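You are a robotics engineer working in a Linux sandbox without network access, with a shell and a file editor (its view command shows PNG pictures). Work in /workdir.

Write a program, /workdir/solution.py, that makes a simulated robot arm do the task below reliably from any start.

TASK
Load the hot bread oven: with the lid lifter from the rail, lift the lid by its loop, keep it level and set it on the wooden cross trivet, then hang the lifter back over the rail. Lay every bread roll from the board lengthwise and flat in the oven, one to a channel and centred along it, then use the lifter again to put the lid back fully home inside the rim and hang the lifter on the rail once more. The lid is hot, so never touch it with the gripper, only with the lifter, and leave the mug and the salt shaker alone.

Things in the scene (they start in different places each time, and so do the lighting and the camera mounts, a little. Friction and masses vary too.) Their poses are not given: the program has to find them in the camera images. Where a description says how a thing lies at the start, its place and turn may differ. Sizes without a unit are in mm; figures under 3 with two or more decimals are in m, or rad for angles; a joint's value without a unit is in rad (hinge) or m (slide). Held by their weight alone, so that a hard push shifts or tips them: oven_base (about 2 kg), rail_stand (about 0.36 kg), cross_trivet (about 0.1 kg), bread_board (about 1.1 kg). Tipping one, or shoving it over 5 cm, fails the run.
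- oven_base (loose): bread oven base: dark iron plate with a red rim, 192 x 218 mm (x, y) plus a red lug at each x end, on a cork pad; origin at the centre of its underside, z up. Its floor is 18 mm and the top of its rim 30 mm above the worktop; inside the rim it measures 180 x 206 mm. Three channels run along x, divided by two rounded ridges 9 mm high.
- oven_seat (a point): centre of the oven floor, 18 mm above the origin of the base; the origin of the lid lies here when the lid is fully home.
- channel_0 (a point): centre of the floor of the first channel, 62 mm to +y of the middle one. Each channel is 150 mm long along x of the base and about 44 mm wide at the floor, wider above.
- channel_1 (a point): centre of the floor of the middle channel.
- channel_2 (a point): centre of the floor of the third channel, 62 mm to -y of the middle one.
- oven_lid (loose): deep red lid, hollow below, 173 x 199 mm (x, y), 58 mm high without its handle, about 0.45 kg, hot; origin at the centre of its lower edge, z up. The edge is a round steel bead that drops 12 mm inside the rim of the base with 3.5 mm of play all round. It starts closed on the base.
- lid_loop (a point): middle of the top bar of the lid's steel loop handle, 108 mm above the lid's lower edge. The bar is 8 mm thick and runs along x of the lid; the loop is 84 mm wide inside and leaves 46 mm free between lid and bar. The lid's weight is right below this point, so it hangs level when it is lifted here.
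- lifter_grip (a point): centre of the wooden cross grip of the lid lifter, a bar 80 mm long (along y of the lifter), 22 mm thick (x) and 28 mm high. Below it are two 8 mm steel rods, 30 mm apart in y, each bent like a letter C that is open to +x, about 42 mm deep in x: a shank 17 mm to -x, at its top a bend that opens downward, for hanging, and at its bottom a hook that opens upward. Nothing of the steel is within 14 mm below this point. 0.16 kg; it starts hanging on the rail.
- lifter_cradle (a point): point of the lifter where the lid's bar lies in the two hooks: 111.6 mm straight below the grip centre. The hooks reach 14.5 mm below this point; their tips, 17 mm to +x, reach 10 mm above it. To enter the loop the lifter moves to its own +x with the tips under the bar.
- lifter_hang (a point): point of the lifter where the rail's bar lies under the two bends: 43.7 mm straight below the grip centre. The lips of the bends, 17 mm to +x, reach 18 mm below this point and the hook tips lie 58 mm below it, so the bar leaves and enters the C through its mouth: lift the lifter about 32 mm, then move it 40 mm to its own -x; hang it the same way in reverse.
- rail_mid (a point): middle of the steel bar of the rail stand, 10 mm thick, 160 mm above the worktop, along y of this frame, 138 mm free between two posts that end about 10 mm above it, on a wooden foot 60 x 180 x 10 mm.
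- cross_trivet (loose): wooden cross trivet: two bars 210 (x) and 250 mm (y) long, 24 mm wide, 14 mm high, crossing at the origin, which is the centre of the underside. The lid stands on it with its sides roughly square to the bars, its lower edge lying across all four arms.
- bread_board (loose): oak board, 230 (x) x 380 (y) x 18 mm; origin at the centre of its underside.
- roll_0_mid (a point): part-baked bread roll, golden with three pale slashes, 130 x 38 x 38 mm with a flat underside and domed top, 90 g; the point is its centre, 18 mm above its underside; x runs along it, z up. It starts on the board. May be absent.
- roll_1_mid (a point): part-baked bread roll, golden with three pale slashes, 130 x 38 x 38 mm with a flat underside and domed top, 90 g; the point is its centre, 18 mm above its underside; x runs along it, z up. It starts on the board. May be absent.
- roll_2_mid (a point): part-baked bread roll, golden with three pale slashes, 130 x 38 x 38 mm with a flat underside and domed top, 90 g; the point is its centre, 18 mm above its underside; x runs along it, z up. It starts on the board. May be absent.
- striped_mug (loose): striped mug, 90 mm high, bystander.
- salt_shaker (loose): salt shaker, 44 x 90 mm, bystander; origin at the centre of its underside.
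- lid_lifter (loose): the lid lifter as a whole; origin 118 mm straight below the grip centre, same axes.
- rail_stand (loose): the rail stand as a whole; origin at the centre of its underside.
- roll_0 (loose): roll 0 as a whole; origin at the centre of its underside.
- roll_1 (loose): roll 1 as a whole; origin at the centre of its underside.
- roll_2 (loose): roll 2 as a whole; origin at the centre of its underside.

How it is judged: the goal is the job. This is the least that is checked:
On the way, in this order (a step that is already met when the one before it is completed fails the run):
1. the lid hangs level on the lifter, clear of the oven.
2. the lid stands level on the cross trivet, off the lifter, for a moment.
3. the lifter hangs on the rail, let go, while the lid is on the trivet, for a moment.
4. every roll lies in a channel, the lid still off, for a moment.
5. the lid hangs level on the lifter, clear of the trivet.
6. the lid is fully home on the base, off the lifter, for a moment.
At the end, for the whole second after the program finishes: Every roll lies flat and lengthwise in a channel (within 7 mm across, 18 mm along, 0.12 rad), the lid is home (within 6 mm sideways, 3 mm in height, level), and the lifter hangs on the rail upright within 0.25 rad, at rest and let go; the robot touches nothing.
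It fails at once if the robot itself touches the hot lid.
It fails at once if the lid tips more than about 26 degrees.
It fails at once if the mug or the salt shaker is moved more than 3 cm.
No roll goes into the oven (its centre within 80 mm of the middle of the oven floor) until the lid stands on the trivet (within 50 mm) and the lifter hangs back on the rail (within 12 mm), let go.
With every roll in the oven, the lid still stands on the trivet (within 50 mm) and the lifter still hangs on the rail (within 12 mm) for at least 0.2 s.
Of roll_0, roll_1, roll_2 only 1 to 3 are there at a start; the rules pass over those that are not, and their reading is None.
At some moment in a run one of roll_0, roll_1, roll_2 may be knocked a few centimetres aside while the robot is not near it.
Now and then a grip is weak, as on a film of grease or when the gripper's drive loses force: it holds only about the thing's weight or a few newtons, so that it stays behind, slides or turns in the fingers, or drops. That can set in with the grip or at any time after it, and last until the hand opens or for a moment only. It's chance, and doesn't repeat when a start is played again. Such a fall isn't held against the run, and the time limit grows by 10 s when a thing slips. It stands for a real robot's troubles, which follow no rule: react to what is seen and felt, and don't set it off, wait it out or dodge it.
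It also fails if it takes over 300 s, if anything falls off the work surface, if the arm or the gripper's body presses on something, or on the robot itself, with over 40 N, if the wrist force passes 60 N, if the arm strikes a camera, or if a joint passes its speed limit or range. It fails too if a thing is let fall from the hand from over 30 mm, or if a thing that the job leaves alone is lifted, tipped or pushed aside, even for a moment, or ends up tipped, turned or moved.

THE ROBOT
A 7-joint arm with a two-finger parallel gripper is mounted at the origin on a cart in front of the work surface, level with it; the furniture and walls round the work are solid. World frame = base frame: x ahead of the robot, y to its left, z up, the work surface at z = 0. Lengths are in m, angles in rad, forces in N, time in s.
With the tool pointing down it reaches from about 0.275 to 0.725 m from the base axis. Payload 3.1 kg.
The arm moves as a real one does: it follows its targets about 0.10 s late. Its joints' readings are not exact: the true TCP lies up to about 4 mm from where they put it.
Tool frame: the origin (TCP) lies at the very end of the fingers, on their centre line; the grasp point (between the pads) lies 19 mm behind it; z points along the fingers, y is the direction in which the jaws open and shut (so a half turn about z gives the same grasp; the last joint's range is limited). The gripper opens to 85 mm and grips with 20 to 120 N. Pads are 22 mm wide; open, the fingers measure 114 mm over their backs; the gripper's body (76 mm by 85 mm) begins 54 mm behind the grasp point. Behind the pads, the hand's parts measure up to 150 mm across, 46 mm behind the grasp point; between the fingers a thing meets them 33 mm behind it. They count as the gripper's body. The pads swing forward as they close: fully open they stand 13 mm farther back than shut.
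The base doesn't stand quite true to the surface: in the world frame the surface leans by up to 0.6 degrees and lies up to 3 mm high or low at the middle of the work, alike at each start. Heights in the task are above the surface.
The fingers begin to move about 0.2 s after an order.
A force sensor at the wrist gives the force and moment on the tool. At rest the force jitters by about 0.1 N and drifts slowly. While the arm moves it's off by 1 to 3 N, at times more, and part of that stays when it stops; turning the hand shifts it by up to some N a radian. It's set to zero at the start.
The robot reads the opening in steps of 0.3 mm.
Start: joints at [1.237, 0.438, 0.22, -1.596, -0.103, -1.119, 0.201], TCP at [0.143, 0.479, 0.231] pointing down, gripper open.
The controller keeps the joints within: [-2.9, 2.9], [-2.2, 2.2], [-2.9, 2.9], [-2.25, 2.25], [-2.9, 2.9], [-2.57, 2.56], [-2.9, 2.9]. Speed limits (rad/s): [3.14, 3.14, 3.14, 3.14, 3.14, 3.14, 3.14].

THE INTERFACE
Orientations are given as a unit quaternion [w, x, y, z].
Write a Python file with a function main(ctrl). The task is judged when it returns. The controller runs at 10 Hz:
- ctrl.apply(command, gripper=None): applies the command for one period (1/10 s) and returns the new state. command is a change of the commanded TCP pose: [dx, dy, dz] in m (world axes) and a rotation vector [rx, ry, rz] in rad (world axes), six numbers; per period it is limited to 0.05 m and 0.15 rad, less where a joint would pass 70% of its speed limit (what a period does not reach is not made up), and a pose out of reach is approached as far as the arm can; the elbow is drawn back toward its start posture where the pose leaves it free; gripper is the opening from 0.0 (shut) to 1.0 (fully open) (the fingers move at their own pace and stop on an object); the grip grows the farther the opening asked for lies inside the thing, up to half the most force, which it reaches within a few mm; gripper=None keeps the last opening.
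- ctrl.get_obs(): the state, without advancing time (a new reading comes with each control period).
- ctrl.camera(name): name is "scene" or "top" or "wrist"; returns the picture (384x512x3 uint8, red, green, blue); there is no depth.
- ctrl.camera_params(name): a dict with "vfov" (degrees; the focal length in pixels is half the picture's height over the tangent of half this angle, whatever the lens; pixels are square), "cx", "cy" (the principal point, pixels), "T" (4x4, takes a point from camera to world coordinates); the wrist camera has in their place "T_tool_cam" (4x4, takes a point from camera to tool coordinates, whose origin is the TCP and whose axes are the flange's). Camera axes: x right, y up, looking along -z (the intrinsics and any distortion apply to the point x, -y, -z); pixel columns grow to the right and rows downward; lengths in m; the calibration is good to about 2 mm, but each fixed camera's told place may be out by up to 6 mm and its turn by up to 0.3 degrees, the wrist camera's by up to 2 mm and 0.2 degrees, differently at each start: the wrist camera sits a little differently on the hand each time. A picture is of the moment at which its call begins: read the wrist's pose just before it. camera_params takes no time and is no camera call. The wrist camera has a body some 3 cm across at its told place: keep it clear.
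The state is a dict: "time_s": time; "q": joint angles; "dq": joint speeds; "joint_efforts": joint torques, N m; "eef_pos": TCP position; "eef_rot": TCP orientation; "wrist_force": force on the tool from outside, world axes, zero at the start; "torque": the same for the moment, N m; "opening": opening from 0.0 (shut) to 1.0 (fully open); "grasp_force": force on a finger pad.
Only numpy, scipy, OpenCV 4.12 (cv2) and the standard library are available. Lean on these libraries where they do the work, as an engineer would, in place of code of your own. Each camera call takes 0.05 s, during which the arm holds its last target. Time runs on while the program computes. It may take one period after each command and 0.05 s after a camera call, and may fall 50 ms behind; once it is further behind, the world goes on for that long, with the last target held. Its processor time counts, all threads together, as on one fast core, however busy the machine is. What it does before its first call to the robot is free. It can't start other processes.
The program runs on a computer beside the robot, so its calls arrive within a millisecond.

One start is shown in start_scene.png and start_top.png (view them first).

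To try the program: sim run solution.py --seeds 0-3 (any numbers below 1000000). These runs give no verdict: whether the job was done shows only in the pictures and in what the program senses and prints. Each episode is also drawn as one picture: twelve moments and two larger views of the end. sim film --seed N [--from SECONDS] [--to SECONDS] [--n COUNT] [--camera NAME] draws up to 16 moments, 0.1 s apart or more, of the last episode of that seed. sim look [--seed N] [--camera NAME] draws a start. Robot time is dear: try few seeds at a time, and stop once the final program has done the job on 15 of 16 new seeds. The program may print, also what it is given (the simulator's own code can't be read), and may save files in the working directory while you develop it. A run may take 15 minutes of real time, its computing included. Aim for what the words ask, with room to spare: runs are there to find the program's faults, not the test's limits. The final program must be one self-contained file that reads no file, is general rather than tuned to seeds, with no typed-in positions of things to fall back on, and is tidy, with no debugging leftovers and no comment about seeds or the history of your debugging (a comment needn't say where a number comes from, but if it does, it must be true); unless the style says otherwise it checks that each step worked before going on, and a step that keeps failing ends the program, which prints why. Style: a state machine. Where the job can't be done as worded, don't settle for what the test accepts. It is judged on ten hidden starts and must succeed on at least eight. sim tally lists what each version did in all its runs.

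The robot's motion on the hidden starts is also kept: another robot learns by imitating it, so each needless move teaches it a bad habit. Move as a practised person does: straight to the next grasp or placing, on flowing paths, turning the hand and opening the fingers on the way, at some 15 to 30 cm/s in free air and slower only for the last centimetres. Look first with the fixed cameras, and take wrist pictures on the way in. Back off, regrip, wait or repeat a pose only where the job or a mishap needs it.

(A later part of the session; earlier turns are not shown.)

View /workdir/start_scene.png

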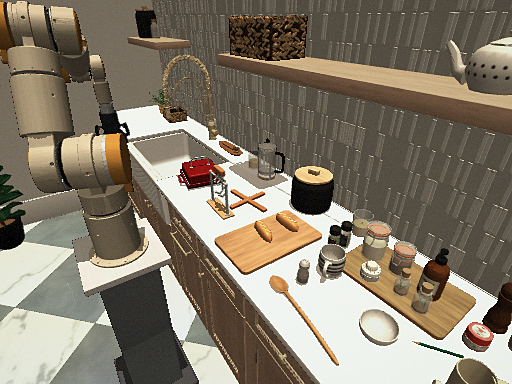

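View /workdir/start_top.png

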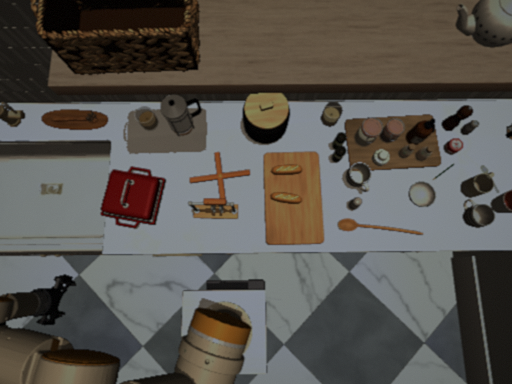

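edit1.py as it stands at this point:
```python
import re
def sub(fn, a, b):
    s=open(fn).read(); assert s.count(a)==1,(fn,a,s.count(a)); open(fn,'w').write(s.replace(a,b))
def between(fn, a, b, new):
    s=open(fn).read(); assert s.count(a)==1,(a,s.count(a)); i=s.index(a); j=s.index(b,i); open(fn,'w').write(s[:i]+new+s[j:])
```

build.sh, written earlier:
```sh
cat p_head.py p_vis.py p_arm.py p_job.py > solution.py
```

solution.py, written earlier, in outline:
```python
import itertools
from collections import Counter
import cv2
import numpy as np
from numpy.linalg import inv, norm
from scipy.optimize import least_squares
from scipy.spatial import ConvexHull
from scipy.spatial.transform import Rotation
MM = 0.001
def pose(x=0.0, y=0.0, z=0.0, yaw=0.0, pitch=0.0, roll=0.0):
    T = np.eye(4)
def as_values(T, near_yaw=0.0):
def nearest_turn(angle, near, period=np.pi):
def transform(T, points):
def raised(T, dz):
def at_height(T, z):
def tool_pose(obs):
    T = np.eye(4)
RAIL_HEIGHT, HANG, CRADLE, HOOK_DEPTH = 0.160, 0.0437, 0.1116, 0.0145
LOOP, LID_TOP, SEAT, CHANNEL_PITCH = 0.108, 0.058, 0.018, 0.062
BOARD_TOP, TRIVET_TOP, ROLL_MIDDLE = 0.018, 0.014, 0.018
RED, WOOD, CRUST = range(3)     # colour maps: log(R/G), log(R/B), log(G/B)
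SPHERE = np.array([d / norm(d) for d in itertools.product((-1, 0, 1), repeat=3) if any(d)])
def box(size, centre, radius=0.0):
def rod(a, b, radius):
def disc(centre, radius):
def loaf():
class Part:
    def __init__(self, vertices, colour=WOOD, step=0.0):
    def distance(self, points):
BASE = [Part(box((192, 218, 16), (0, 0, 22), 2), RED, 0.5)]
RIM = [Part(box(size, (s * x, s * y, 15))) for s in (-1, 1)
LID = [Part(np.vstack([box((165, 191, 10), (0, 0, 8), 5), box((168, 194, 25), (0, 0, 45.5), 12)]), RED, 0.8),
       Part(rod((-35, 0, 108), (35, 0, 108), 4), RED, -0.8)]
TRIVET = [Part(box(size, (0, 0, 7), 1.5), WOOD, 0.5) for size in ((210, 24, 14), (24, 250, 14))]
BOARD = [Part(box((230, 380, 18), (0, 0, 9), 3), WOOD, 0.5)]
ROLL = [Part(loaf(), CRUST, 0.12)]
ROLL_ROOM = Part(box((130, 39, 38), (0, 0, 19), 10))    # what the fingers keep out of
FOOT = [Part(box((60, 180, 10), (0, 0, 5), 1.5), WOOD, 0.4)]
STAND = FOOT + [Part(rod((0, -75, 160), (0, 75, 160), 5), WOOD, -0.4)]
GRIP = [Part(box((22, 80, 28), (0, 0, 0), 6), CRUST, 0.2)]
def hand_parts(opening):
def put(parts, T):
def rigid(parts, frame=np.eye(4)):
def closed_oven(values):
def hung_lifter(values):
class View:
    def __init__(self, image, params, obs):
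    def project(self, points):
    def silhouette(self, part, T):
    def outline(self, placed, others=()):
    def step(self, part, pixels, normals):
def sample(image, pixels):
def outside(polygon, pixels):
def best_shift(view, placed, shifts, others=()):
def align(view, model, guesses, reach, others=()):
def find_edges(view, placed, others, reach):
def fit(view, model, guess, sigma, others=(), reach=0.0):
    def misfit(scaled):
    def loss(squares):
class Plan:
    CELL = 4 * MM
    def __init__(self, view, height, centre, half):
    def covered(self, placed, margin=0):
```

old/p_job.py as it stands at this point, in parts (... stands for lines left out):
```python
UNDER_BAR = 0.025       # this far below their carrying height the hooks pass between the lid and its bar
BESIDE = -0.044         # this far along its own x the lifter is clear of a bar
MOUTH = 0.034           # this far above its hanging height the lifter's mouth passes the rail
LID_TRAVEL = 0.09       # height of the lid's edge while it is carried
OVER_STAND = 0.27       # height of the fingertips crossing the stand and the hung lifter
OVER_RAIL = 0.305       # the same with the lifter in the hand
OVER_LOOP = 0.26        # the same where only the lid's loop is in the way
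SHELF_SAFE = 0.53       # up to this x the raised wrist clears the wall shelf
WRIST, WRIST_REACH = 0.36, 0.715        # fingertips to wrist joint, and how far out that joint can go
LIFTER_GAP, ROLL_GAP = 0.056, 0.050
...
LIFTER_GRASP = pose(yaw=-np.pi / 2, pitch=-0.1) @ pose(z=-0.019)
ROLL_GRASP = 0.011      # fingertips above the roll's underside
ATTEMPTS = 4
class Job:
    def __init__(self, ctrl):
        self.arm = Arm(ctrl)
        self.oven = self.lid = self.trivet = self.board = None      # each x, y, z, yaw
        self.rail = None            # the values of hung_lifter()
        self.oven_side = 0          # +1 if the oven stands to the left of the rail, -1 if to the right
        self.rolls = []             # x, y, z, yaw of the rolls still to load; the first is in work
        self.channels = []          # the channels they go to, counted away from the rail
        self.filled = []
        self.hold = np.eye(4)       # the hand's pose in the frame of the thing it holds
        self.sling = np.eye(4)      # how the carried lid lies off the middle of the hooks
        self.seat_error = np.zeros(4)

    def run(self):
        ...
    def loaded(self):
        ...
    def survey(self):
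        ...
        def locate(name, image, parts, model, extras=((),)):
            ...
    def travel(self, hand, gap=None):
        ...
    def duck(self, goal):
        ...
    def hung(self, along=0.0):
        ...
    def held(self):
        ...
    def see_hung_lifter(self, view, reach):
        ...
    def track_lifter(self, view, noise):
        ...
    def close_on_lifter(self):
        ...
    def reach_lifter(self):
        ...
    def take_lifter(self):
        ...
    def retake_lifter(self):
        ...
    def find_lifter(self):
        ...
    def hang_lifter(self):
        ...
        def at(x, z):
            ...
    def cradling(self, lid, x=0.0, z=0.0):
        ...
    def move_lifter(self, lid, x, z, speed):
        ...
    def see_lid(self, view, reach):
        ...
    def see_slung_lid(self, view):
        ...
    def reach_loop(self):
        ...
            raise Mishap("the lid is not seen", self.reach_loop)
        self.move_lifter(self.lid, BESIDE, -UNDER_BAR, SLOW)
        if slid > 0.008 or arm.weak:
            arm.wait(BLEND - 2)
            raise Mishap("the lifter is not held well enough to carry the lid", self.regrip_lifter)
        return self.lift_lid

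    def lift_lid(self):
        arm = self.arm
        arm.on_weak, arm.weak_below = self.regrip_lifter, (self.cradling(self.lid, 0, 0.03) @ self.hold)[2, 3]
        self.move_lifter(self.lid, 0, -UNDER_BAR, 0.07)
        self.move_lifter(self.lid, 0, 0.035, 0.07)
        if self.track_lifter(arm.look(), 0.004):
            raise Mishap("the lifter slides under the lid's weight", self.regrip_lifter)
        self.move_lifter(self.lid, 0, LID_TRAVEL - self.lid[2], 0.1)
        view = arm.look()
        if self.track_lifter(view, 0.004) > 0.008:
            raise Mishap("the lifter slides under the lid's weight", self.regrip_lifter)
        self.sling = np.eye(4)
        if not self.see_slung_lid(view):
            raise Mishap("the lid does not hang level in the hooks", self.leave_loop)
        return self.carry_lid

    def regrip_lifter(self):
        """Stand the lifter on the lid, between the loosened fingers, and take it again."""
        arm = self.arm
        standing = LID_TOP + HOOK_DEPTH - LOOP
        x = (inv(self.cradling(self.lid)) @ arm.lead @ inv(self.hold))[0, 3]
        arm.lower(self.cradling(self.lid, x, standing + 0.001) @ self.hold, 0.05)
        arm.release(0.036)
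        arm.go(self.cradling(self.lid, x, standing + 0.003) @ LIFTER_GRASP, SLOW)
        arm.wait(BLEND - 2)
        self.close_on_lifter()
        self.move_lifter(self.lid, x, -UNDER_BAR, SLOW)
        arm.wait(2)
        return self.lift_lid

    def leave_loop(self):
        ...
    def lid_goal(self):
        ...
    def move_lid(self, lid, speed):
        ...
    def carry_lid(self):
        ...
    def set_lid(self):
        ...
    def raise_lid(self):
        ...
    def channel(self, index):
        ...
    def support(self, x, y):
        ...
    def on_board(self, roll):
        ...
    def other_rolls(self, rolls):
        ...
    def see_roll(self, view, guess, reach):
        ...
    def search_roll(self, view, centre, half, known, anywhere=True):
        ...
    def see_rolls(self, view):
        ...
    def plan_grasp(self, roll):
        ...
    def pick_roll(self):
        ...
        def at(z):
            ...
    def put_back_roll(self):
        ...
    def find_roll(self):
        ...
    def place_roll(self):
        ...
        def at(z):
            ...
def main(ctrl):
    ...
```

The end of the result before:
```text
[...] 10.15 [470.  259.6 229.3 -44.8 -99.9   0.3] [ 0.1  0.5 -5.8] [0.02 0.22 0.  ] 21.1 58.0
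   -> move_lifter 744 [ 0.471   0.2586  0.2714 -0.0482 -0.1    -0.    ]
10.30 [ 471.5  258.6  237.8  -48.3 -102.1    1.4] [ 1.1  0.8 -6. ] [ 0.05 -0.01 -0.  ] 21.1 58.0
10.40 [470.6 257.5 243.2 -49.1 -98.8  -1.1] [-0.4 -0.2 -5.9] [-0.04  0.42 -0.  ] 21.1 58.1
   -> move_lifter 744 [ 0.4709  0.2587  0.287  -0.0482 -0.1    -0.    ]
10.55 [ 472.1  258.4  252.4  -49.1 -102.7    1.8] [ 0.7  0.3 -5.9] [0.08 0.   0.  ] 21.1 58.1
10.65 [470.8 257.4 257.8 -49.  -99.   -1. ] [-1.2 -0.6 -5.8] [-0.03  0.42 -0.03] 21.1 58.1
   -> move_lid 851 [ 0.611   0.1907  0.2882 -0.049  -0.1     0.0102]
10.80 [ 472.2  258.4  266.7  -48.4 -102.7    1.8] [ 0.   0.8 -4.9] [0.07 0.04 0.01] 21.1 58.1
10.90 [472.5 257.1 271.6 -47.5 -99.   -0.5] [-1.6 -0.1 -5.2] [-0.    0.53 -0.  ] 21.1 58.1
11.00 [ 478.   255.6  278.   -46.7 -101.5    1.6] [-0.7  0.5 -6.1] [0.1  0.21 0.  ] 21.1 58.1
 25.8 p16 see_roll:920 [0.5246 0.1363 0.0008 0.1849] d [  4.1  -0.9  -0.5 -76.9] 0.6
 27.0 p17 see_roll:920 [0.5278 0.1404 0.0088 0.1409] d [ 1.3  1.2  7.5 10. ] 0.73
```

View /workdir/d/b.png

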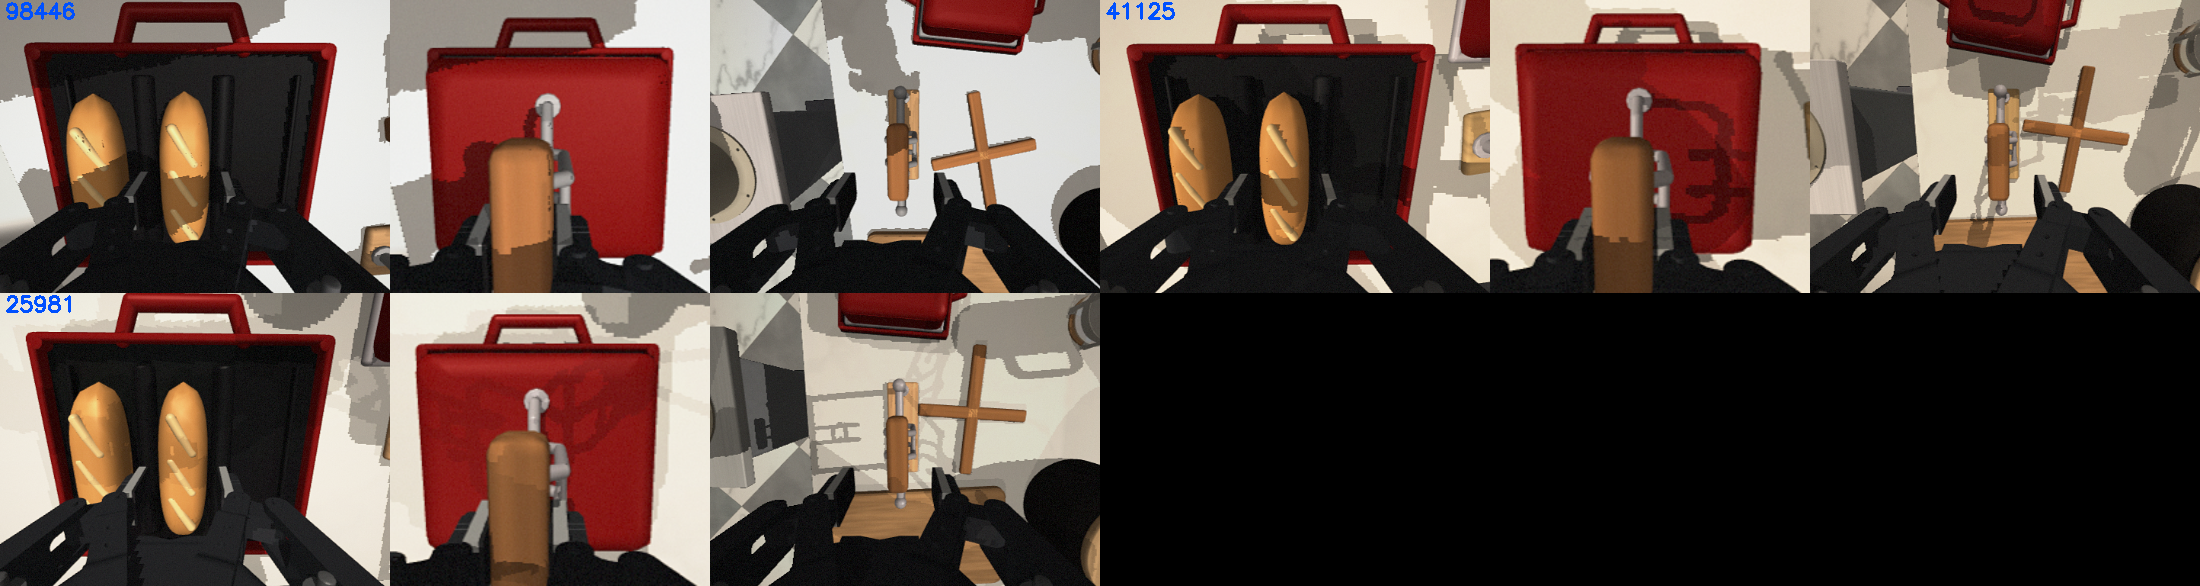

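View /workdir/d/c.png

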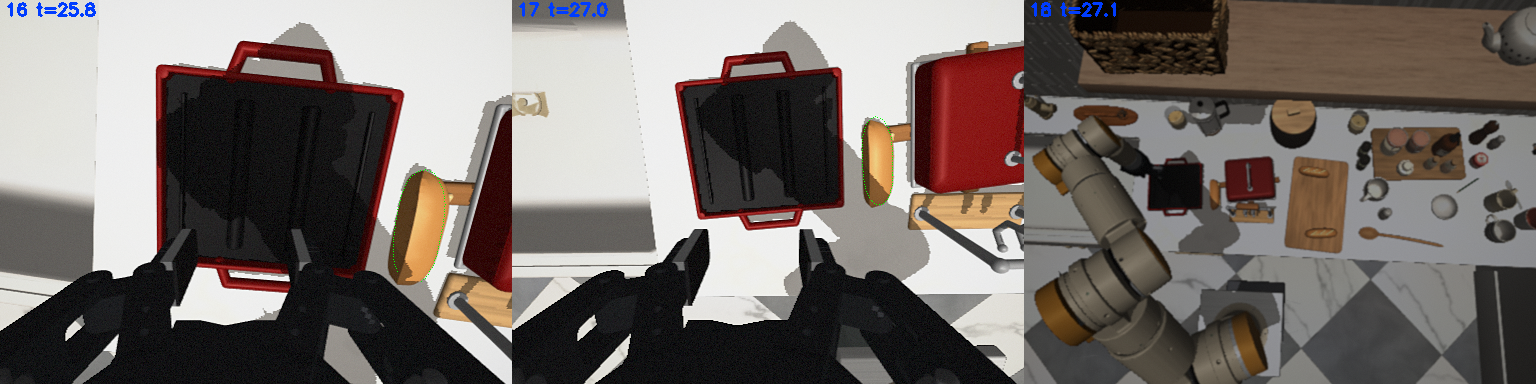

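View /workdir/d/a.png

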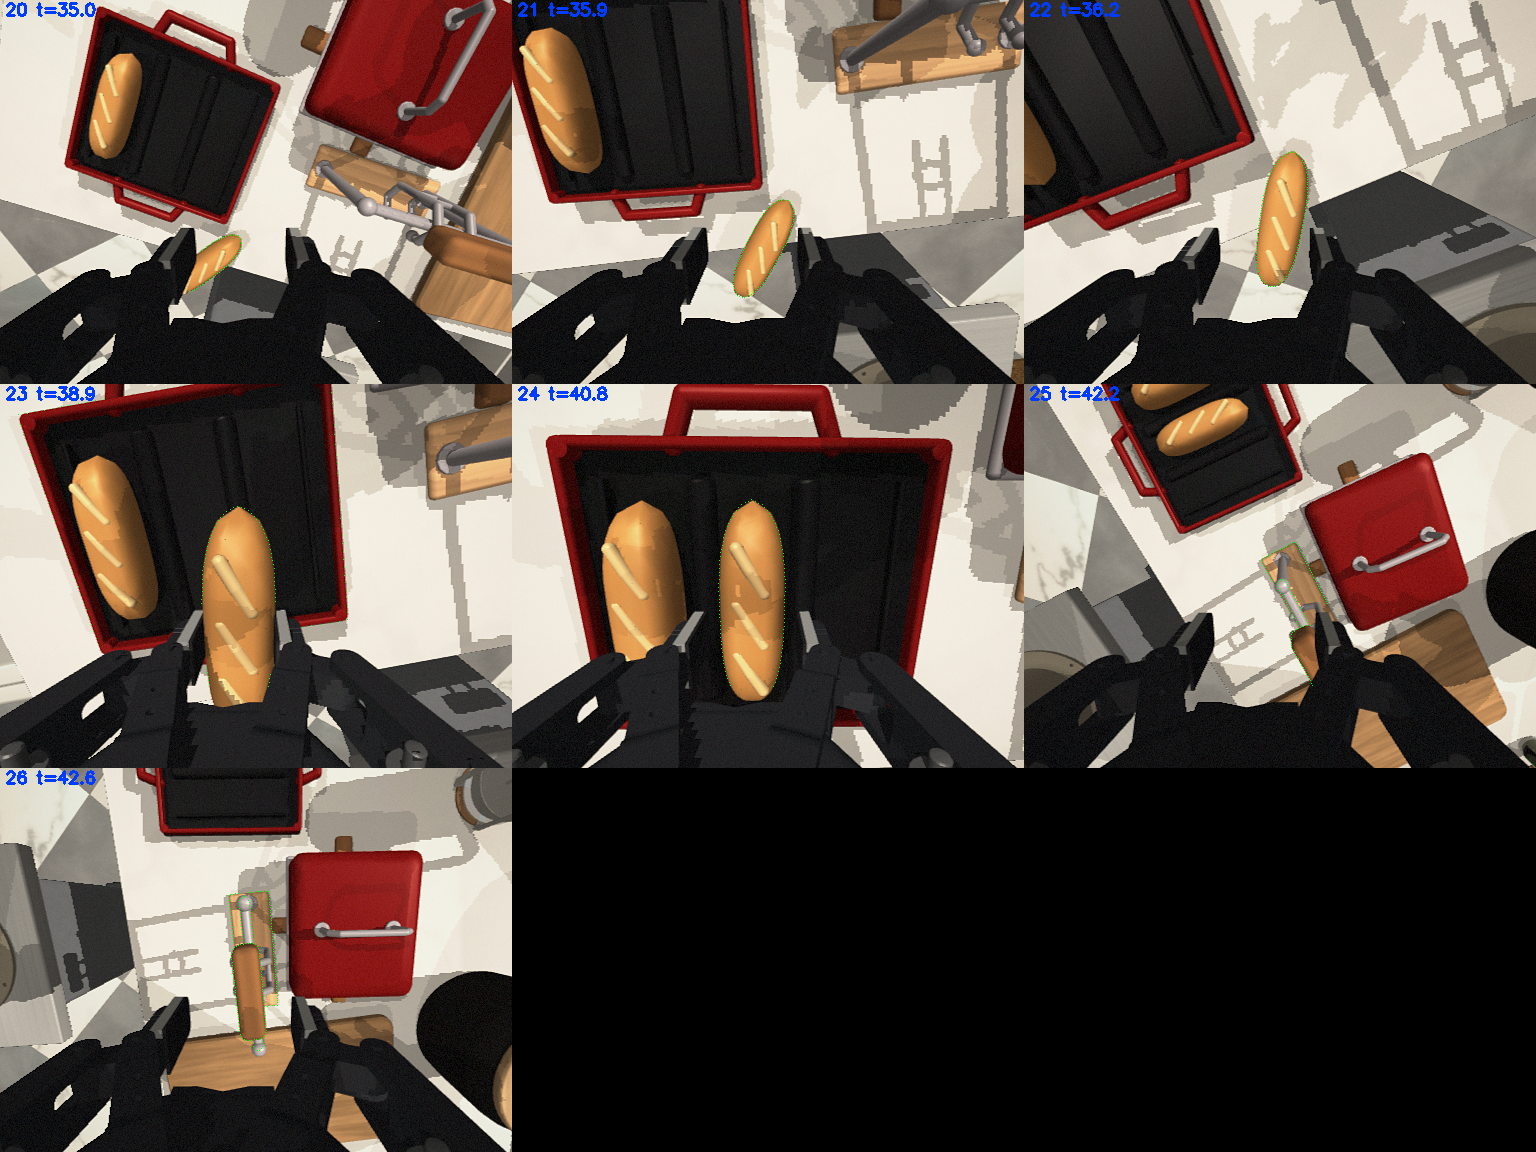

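```bash
cd /workdir && sed -i 's/standing + 0.003) @ LIFTER_GRASP/standing - 0.001) @ LIFTER_GRASP/' p_job.py && sh build.sh && cat > grease.py <<'EOF'
"""dev harness: loosen the grip on the lifter until it only holds a few newtons"""
import sys; sys.path.insert(0,'/workdir')
import numpy as np
import solution as S, dev, rec
def main(c):
    key=int(abs(c.camera_params('top')['T'][0][3])*1e7)%100000
    st=dict(on=0,op=None,hist=[],done=0); target={72285:5,32332:3}[key]
    r0=S.Job.lift_lid; a0=rec.Rec.apply
    def lift_lid(s):
        if not st['done']:
            st['done']=1; st['on']=1; s.arm.wait(6); st['op']=s.arm.obs['opening']-.3/85
            for i in range(70):
                f=st['f']
                if f<target: break
                st['op']+=(.08 if f>30 else .03 if f>12 else .012)/85; s.arm.wait(1); st['hist'].append(round(f,1))
            s.arm.wait(3); print(st['hist'],st['f'],s.arm.obs['time_s'])
        return r0(s)
    S.Job.lift_lid=lift_lid; S.Job.pick_roll=lambda s:None
    def apply(s,cmd,gripper=None):
        if st['on'] and gripper>.2: st['on']=0
        o=a0(s,cmd,st['op'] if st['on'] and st['op'] else gripper); st['f']=o['grasp_force']
        return dict(o,grasp_force=60.) if st['on'] else o
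    rec.Rec.apply=apply
    dev.main(c)
EOF
sim run grease.py --seeds 20,22 | grep -v drawn
```

```text
seed 20: ran (27.85 s, 0.6 s of it while the program computed)
  peaks (forces smoothed over 0.04 s; joint_speed as a share of its limit): {'wrist_N': 7.57, 'joint_speed': 0.45}
  printed:
    [38.8, 38.8, 38.8, 63.0, 40.9, 35.6, 30.5, 25.3, 20.1, 15.0, 13.0, 11.1, 9.1, 7.2, 6.4, 5.6] 3.2866735383868217 11.2
    12.8 s: the lifter has slid 8 mm in the fingers
    12.8 s, lift_lid: the lifter slides under the lid's weight
    12.9 s: the lifter has slid 10 mm in the fingers
    Done: the oven is loaded and closed, and the lifter is on the rail.
    saved r_72285
seed 22: ran (19.87 s, 0.42 s of it while the program computed)
  peaks (forces smoothed over 0.04 s; joint_speed as a share of its limit): {'wrist_N': 3.39, 'joint_speed': 0.34}
  printed:
    [58.6, 58.7, 58.7, 58.7, 58.1, 52.8, 47.6, 42.4, 37.2, 31.9, 26.7, 21.5, 16.3, 14.4, 12.4, 10.5, 8.7, 7.0, 6.4, 5.9, 5.4, 4.9] 0.8284513559192419 11.3167
    12.9 s: the lifter has slid 45 mm in the fingers
    12.9 s, lift_lid: the lifter slides under the lid's weight
    15.8 s, regrip_lifter: the fingers missed the lifter's grip
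    18.5 s, find_lifter: the lifter has fallen, and it can only be taken from the rail
    Stopped: find_lifter cannot be completed, as the lifter has fallen, and it can only be taken from the rail.
    saved r_32332
2 run
```

```bash
cd /workdir && python3 show.py r_72285 f 11 20 | grep track;  python3 show.py r_72285 l 12.2 16 | cut -c1-110;  python3 show.py r_32332 f 7 20;  python3 show.py r_32332 l 11 16 | cut -c1-110; python3 show.py r_32332 p 7 20
```

View /workdir/d/a.png

```text
 12.8 p7 track_lifter:653 [ 0.      0.0002 -0.0077  0.0001  0.     -0.009 ] d [ 0.   0.2 -1.7  0.1  0.  -9. ] 1.0
 12.9 p8 track_lifter:653 [-0.0001  0.0005 -0.0102  0.0001  0.     -0.0027] d [-0.1  0.5 -0.2  0.1  0.  -2.7] 1.0
 15.4 p9 track_lifter:653 [-0.001   0.0004 -0.0021  0.0001 -0.     -0.0019] d [-1.  -1.6  7.9  0.1 -0.  -1.9] 1.0
 16.9 p11 track_lifter:653 [ 0.      0.0001 -0.0006  0.     -0.      0.0034] d [ 0.   0.1 -2.6  0.  -0.   3.4] 1.0
 17.2 p12 track_lifter:653 [-0.     -0.0001  0.0005  0.     -0.      0.006 ] d [-0.  -0.1  0.5  0.  -0.   6. ] 1.0
 17.4 p13 track_lifter:653 [-0.     -0.      0.0004  0.     -0.      0.0031] d [-0.  -0.   0.4  0.  -0.   3.1] 1.0
12.20 [ 478.1 -288.3  197.8   17.2 -101.5   -3.1] [ 0.4  0.1 -2. ] [0.02 0.13 0.01] 21.9 3.3
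12.30 [ 478.4 -286.4  202.1   14.7 -103.9   -3.7] [ 1.  -0.9 -1.4] [-0.04  0.06  0.  ] 21.9 3.3
   -> move_lifter 744 [ 0.4771 -0.2829  0.2559  0.0142 -0.1     0.    ]
12.45 [ 476.1 -282.9  206.6   14.5  -98.6    0.3] [ 0.6 -0.7 -2.2] [-0.06  0.07  0.  ] 21.9 3.3
12.55 [ 475.4 -280.6  211.3   16.2  -94.8    3.1] [ 0.   0.1 -2.2] [0.01 0.17 0.02] 21.9 3.3
12.65 [ 477.6 -279.9  219.2   18.3  -98.     2.3] [ 0.6  0.  -6.3] [0.15 0.18 0.03] 21.9 3.3
12.75 [ 478.  -280.4  226.9   17.9  -99.4    1.7] [ 0.7 -1.4 -8.5] [-0.28  0.18  0.02] 21.9 4.4
12.90 [ 478.6 -282.7  234.9   14.  -103.9   -0.4] [ 0.8 -0.4 -2.3] [0.03 0.11 0.03] 21.9 2.0
   -> regrip_lifter 829 [ 0.4778 -0.2829  0.2134  0.0141 -0.1     0.    ]
   -> regrip_lifter 829 [ 0.4778 -0.2829  0.2014  0.0141 -0.1     0.    ]
13.05 [ 478.1 -283.2  234.6   11.8 -103.5    0.8] [ 0.5  0.4 -1.8] [0.1  0.15 0.01] 21.9 2.1
13.15 [ 478.2 -283.3  234.4   10.9 -103.6    1.5] [ 0.5 -0.1 -1.9] [0.03 0.14 0.02] 21.9 1.8
13.25 [ 476.9 -283.3  233.5   11.8 -100.6    0.8] [ 0.2 -0.3 -0.7] [-0.02  0.17  0.02] 21.9 1.3
13.35 [ 476.8 -283.6  231.    12.9 -101.6   -1.6] [ 0.4 -0.1 -1. ] [-0.02  0.11  0.01] 21.9 1.3
13.45 [ 476.6 -283.6  225.8   13.2 -100.    -1. ] [ 0.4 -0.7 -1.2] [-0.03  0.11  0.01] 21.9 1.2
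13.55 [ 476.5 -283.4  219.9   13.4  -98.1    0.3] [ 0.6  0.1 -1.4] [-0.01  0.11  0.01] 21.9 1.2
13.65 [ 476.5 -283.4  214.8   13.3  -97.2    0.8] [ 0.6 -0.1 -1.5] [-0.03  0.1   0.01] 21.9 1.2
13.75 [ 476.7 -283.4  210.9   13.3  -97.3    0.9] [ 0.7 -0.3 -1.3] [-0.01  0.11  0.01] 21.9 1.2
13.85 [ 476.9 -283.5  208.3   13.3  -97.8    0.5] [ 0.5  0.  -1.9] [-0.03  0.11  0.01] 21.9 1.2
13.95 [ 477.4 -283.3  206.5   13.9  -98.7    0.3] [ 0.5 -0.1 -1.7] [-0.02  0.12 -0.01] 21.9 1.2
14.05 [ 477.6 -283.1  205.    14.2  -99.3    0.1] [ 1.  -0.3 -1.8] [-0.01  0.12  0.01] 21.9 1.2
14.15 [ 477.7 -282.9  203.6   14.5  -99.5    0. ] [ 0.6 -0.1 -1.8] [-0.02  0.1   0.03] 21.9 1.2
14.25 [ 477.9 -282.7  202.5   14.8  -99.6    0. ] [ 0.6 -0.1 -1.4] [-0.    0.11  0.01] 21.9 1.2
14.35 [ 478.  -282.4  201.8   15.3  -99.7    0.1] [ 0.9  0.1 -1.7] [-0.02  0.1   0.01] 21.9 1.2
   -> regrip_lifter 831 [ 0.4779 -0.284   0.1847  0.0142 -0.1    -0.    ]
14.45 [ 478.4 -282.4  201.7   15.8 -100.4   -0.5] [ 0.7 -0.   0.7] [-0.02  0.07  0.02] 34.9 0.0
14.55 [ 478.6 -282.2  200.9   16.2 -100.7   -0.5] [ 0.6 -0.   0.3] [-0.02  0.07  0.01] 35.9 0.0
14.65 [ 478.3 -282.6  198.8   15.4 -100.5   -0.3] [ 0.6 -0.4  0.5] [-0.01  0.06  0.01] 35.9 0.1
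14.75 [ 477.9 -283.1  195.7   14.4  -99.8    0.3] [1.2 0.  0.4] [-0.01  0.08  0.02] 35.9 0.0
14.85 [ 477.7 -283.4  192.4   14.   -99.5    0.7] [ 0.3 -0.3  0.6] [-0.    0.08  0.01] 35.9 0.0
14.95 [ 477.7 -283.5  189.4   14.   -99.6    0.8] [ 0.7 -0.3  0.4] [-0.02  0.08  0.03] 35.9 0.0
15.05 [ 477.8 -283.6  186.8   14.2  -99.6    0.9] [0.8 0.  0.2] [-0.03  0.07  0.01] 35.9 0.0
15.15 [ 477.8 -283.8  185.2   14.1  -99.5    0.7] [ 0.6 -0.3  0.2] [-0.02  0.06  0.01] 35.9 0.0
15.25 [ 477.7 -284.1  184.9   13.8  -99.8    0.1] [ 0.7 -0.5  0.2] [-0.02  0.08  0.02] 35.9 0.0
15.35 [ 477.6 -284.4  184.9   13.4  -99.9   -0.3] [ 0.6 -0.2  0.2] [-0.11  0.08  0.01] 22.7 0.6
15.45 [ 477.6 -284.7  185.    13.3 -100.    -0.8] [1.1 0.  3.6] [ 0.05 -0.02  0.03] 21.1 60.4
   -> move_lifter 744 [ 0.4783 -0.283   0.1982  0.0141 -0.1    -0.    ]
15.60 [ 477.4 -284.8  185.    12.6  -99.7   -0.8] [1.  0.3 4.2] [ 0.19 -0.09  0.03] 21.1 60.5
15.70 [ 477.5 -284.7  184.9   12.9  -99.7   -0.7] [ 0.3 -0.3  4.6] [-0.06  0.11  0.  ] 21.1 60.7
15.80 [ 477.9 -284.5  184.9   13.7 -100.    -0.4] [-0.  -1.2  5.5] [-0.27  0.25  0.  ] 21.1 60.7
15.90 [ 476.6 -282.6  185.1   14.6  -95.6    3. ] [ 1.3  0.2 -0.5] [-0.06 -0.02  0.01] 21.1 59.8
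   -> move_lifter 744 [ 0.4783 -0.2829  0.1982  0.0141 -0.1    -0.    ]
16.00 [ 475.6 -281.8  188.2   15.3  -93.1    3.7] [ 0.5 -0.1 -2.1] [-0.02  0.14  0.02] 21.1 59.7
   -> move_lifter 744 [ 0.4783 -0.2829  0.2322  0.0141 -0.1    -0.    ]
  7.1 p4 see_lid:754 [ 0.4496 -0.2734 -0.0014  0.0684] d [ 8.5 -0.9 -1.4  7.6] 0.97
  7.8 p5 track_lifter:653 [-0.0011  0.      0.0015  0.     -0.     -0.0036] d [-1.1  0.   3.5  0.  -0.  -3.6] 1.0
  7.8 p5 see_lid:754 [ 0.4481 -0.2727 -0.0014  0.0689] d [-1.6  0.7 -0.   0.5] 0.98
 12.4 p6 see_standing_lid:762 [ 0.4479 -0.2726  0.0184  0.0669  0.0001  0.0052] d [-0.1  0.1  1.9 -2.   0.1  5.2] 0.99
 12.9 p7 track_lifter:653 [ 0.0021  0.0056 -0.0448 -0.      0.     -0.0118] d [  2.1   1.6 -18.8  -0.    0.  -11.8] 0.93
 13.0 p8 track_lifter:653 [ 0.     -0.0071 -0.0077 -0.      0.      0.0013] d [ 0.  -1.1  2.3 -0.   0.   1.3] 0.22
 18.5 p9 see_hung_lifter:640 [ 0.4312  0.0085 -0.0001 -0.0169 -0.0129  0.0428] d [-0.2  0.1 -0.1 -2.2  4.5 43.7] 0.6
 18.5 p9 see_hung_lifter:641 [0.] d [0.] 0.26
11.02 [ 453.  -315.3  190.7   68.9 -100.    -0. ] [ 0.1  0.3 -1.6] [-0.03  0.13  0.01] 21.9 2.0
11.12 [ 453.  -315.3  190.7   68.9 -100.    -0. ] [ 0.2  0.2 -1.3] [-0.01  0.12  0.  ] 21.9 1.5
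11.22 [ 453.  -315.4  190.7   68.9 -100.    -0.1] [-0.  -0.1 -1.2] [-0.02  0.1  -0.  ] 21.9 0.7
11.32 [ 453.  -315.4  190.8   68.9 -100.    -0.1] [-0.5  0.4  1.1] [-0.02  0.18  0.  ] 21.9 0.8
   -> move_lifter 744 [ 0.4499 -0.2714  0.1907  0.0689 -0.1    -0.    ]
11.42 [ 452.9 -315.4  190.9   68.7  -99.9   -0.3] [-0.3 -0.1  0.7] [-0.06  0.13  0.  ] 21.9 0.8
11.52 [ 453.  -315.1  190.9   68.4 -100.5   -0.8] [-0.2 -0.3  1. ] [-0.15  0.1  -0.01] 21.9 1.5
11.62 [ 452.8 -313.6  190.9   67.4 -100.9   -0.5] [ 0.3 -0.2  1.2] [-0.17 -0.02 -0.02] 21.9 2.1
11.72 [ 451.1 -312.1  190.7   63.5 -100.3   -0.2] [ 0.3 -1.   0.5] [-0.19  0.    0.01] 21.9 2.3
11.82 [ 450.5 -307.9  190.7   63.3  -99.7   -0.3] [ 0.3 -1.3  1.4] [-0.24  0.07 -0.02] 21.9 2.7
11.92 [ 451.2 -300.6  190.7   67.2  -99.7   -0.4] [-0.2 -1.1  2. ] [-0.21  0.04 -0.01] 21.9 2.5
   -> move_lifter 744 [ 0.4499 -0.2714  0.2247  0.0689 -0.1    -0.    ]
12.02 [ 451.9 -292.3  190.8   71.9  -99.5   -0.5] [-0.2 -0.3  0.6] [-0.15  0.04 -0.  ] 21.9 2.3
12.12 [ 451.9 -284.5  191.2   75.5  -98.6   -0.1] [ 0.1  0.4 -0.9] [-0.01  0.11  0.01] 21.9 0.4
12.22 [ 451.6 -278.7  192.7   75.3  -98.7    0.3] [-0.5  0.2 -0.8] [0.01 0.12 0.02] 21.9 0.4
12.32 [ 451.8 -275.7  195.9   72.6 -101.7   -1.2] [-0.4 -0.3 -1.5] [-0.02  0.15  0.01] 21.9 0.5
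12.42 [ 451.9 -274.1  200.4   70.3 -104.    -2.6] [ 0.1 -0.3 -1.5] [-0.05  0.06 -0.  ] 21.9 0.9
   -> move_lifter 744 [ 0.4498 -0.2714  0.2546  0.0669 -0.1    -0.    ]
12.57 [ 448.  -272.3  205.1   67.1  -97.8   -0.2] [ 0.3 -0.3 -1.3] [-0.09  0.06  0.01] 21.9 1.4
12.67 [ 447.1 -270.7  210.    68.2  -94.1    2.1] [-0.8 -0.  -2.1] [-0.03  0.2   0.01] 21.9 1.2
12.77 [ 450.5 -269.5  218.4   72.1  -99.     0.7] [ 0.2 -0.1  0.1] [-0.02  0.06 -0.  ] 21.9 0.0
12.87 [ 451.3 -269.6  226.1   72.5 -100.5    0. ] [-0.3  0.4  0. ] [-0.01  0.07  0.03] 21.9 0.0
13.02 [ 451.4 -271.5  233.3   69.4 -103.1   -1.7] [ 0.4 -0.3  0.6] [-0.03  0.07  0.  ] 21.9 0.0
   -> regrip_lifter 829 [ 0.4554 -0.2711  0.2389  0.0669 -0.1     0.    ]
   -> regrip_lifter 829 [ 0.4554 -0.2711  0.2269  0.0669 -0.1     0.    ]
13.17 [ 450.7 -271.9  233.    67.2 -102.2   -0.3] [0.1 0.  0. ] [-0.03  0.08  0.01] 21.9 0.0
13.27 [ 450.2 -271.4  232.6   66.1 -100.4    1.7] [-0.1  0.1 -0.1] [-0.02  0.1   0.  ] 21.9 0.0
13.37 [ 450.5 -270.5  232.8   65.5  -99.4    3.6] [-0.3  0.4 -0.1] [-0.    0.09  0.02] 21.9 0.0
13.47 [ 452.1 -270.3  234.1   65.3 -101.     3.3] [ 0.1  0.  -0.5] [-0.02  0.08  0.  ] 21.9 0.0
13.57 [ 453.4 -271.2  235.2   66.5 -101.2    0.4] [-0.3  0.2 -0. ] [-0.02  0.11  0.01] 21.9 0.0
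13.67 [ 454.5 -271.6  236.    67.2 -101.8   -1.7] [-0.2  0.1  0.2] [0.   0.08 0.01] 21.9 0.0
13.77 [ 455.1 -271.7  235.6   67.6 -101.1   -2.2] [-0.1  0.7  0.3] [-0.01  0.07  0.01] 21.9 0.0
13.87 [ 454.8 -271.4  233.5   67.5  -97.7   -0.1] [-0.3  0.5  0.1] [-0.02  0.07  0.01] 21.9 0.0
13.97 [ 456.3 -272.   231.8   67.5 -100.    -1. ] [ 0.4 -0.3  0.6] [-0.02  0.04  0.02] 21.9 0.0
14.07 [ 455.9 -271.8  229.3   67.1  -99.5   -0.4] [-0.1 -0.2 -0.2] [-0.02  0.09  0.02] 21.9 0.0
14.17 [ 455.1 -271.4  227.4   66.7  -98.4    0.4] [-0.2 -0.   0. ] [-0.02  0.1   0.01] 21.9 0.0
14.27 [ 454.9 -271.2  226.5   66.8  -98.5    0.4] [-0.4 -0.   0.3] [-0.01  0.08  0.  ] 21.9 0.0
   -> regrip_lifter 831 [ 0.4497 -0.2704  0.1826  0.0669 -0.1     0.    ]
14.37 [ 455.1 -271.1  226.2   67.   -99.     0.2] [-0.1 -0.   0. ] [-0.02  0.09 -0.  ] 34.9 0.0
14.47 [ 455.2 -271.1  225.7   67.1  -99.8   -0.1] [ 0.2 -0.   0.2] [-0.02  0.07 -0.01] 35.9 0.0
14.57 [ 455.2 -271.1  224.3   67.2 -100.5   -0.5] [0.1 0.2 0.5] [-0.02  0.06  0.01] 35.9 0.0
14.67 [ 454.9 -270.7  221.    67.5 -100.3    0.1] [-0.  0.  0.] [-0.02  0.08  0.01] 35.9 0.0
14.77 [ 454.6 -270.2  216.3   67.8 -100.4    0.9] [-0.2 -0.   0.2] [-0.02  0.09  0.01] 35.9 0.0
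14.87 [ 454.2 -269.9  210.4   67.7 -100.6    1.5] [-0.1  0.2  0.5] [-0.01  0.06  0.  ] 35.9 0.0
14.97 [ 452.1 -271.   203.6   64.4  -99.6    1.1] [-0.3  0.2  0.4] [-0.01  0.09  0.  ] 35.9 0.0
15.07 [ 450.4 -271.7  196.9   62.9  -98.8    1. ] [ 0.1  0.5 -0. ] [-0.02  0.09  0.01] 35.9 0.0
15.17 [ 449.4 -272.1  191.4   62.4  -98.7    0.8] [ 0.5  0.5 -0.3] [-0.01  0.07  0.  ] 35.9 0.0
15.27 [ 449.1 -271.8  187.5   63.6  -99.     0.3] [-0.1 -0.3  0. ] [-0.02  0.08  0.02] 35.9 0.0
15.37 [ 449.5 -270.8  184.9   66.   -99.5    0. ] [0.  0.4 0.1] [-0.01  0.09  0.03] 35.9 0.0
15.47 [ 449.9 -270.2  183.6   67.8  -99.9   -0.2] [-0.2 -0.   0.1] [-0.03  0.08  0.02] 35.9 0.0
15.57 [ 450.1 -269.9  183.2   68.5 -100.2   -0.5] [-0.4  0.1  0.2] [-0.01  0.09 -0.  ] 35.9 0.0
15.67 [ 450.1 -270.   183.2   68.6 -100.3   -0.7] [-0.2  0.   0.1] [-0.02  0.09  0.  ] 22.7 0.0
15.77 [ 450.  -270.   183.    68.7 -100.2   -0.6] [-0.3  0.1  0.2] [-0.02  0.07  0.01] 7.9 0.0
15.87 [ 449.9 -269.9  182.8   68.7  -99.9   -0.5] [-0.5  0.2  0.3] [-0.02  0.08  0.01] 0.0 0.0
15.97 [ 449.8 -269.9  182.7   68.7  -99.7   -0.4] [-0.3 -0.3  0.1] [-0.01  0.08  0.01] 0.0 0.0
   -> find_lifter 705 [ 0.4497 -0.2704  0.27    0.0669 -0.1     0.    ]
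```

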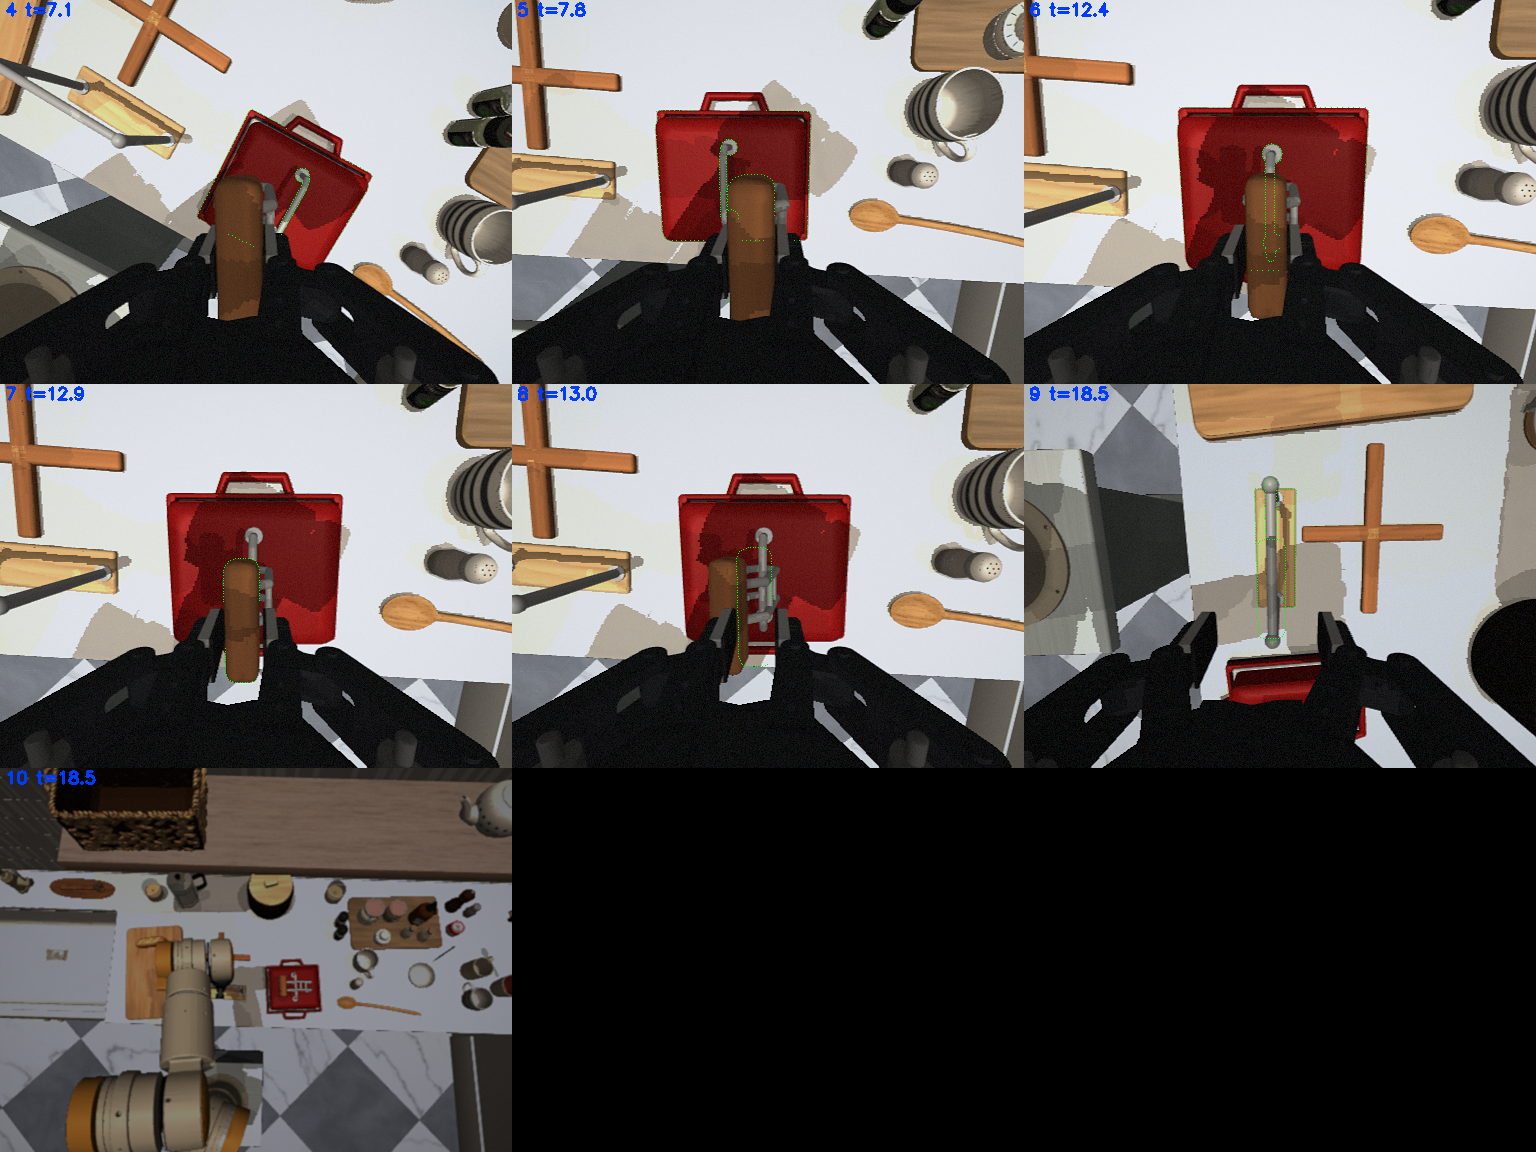

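```bash
cd /workdir && cat > e6.py <<'EOF'
from edit1 import *
J='p_job.py'
between(J,'    def lift_lid','        self.sling = np.eye(4)\n        sling','''    def lift_lid(self):
        arm = self.arm

        def rise(z, speed):
            self.move_lifter(self.lid, 0, z, speed)
            view = arm.look()
            if self.track_lifter(view) > 0.005 or self.sagging:
                raise Mishap("the lifter slides in the fingers", self.regrip_lifter)
            return view

        arm.on_weak, arm.weak_below = self.regrip_lifter, (self.cradling(self.lid, 0, 0.03) @ self.hold)[2, 3]
        self.move_lifter(self.lid, 0, -UNDER_BAR, 0.07)
        view = rise(0.009, 0.07)
        if not self.loaded:
            # Seen just before it lifts, the lid shows the very place it must go back to.
            seat = self.see_standing_lid(view, self.lid, True, 0.003)
            if seat is not None:
                self.lid, self.lean, self.oven = seat[:4], seat[5], seat[:4] - (0, 0, SEAT, 0)
        rise(0.037, 0.07)
        rise(0.051, 0.07)
        view = rise(LID_TRAVEL - self.lid[2], 0.1)
''')
EOF
python3 e6.py; sh build.sh; cat > flow.py <<'EOF'
import sys,pickle
from solution import *
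d=pickle.load(open(f'd/r_{sys.argv[1]}.pkl','rb'))
t=np.array([o['time_s'] for _,_,o in d['log']]); P=np.array([as_values(tool_pose(o)@FLIP,1) for _,_,o in d['log']])
v=norm(np.diff(P[:,:3],axis=0),axis=1)/np.diff(t); g=np.array([o['opening'] for _,_,o in d['log']])
W=2000; im=np.full((1150,W,3),255,np.uint8); X=(t/t[-1]*(W-20)+10)
def pl(x,y,c): cv2.polylines(im,[np.c_[x,y].astype(np.int32)],False,c,1,cv2.LINE_AA)
for k in range(4): pl([0,W],[320-k*100]*2,(220,220,220))
pl(X[1:],320-v*1000,(0,0,0)); pl(X,650-P[:,2]*1000,(255,0,0)); pl(X,650-g*100,(0,150,0)); pl(X,520-P[:,3]*80,(0,0,255))
for s in range(0,int(t[-1]),2): cv2.putText(im,str(s),(int(s/t[-1]*(W-20)+10),335),0,.4,(0,0,0))
pl(500-P[:,1]*1200,1130-P[:,2]*1200,(0,0,0)); pl(1500-P[:,1]*1200,1130-(P[:,0]-.33)*1200,(0,0,0))
cv2.imwrite('d/a.png',im)
EOF
python3 audit.py 91999 >/dev/null; python3 flow.py 22364
```

View /workdir/d/a.png

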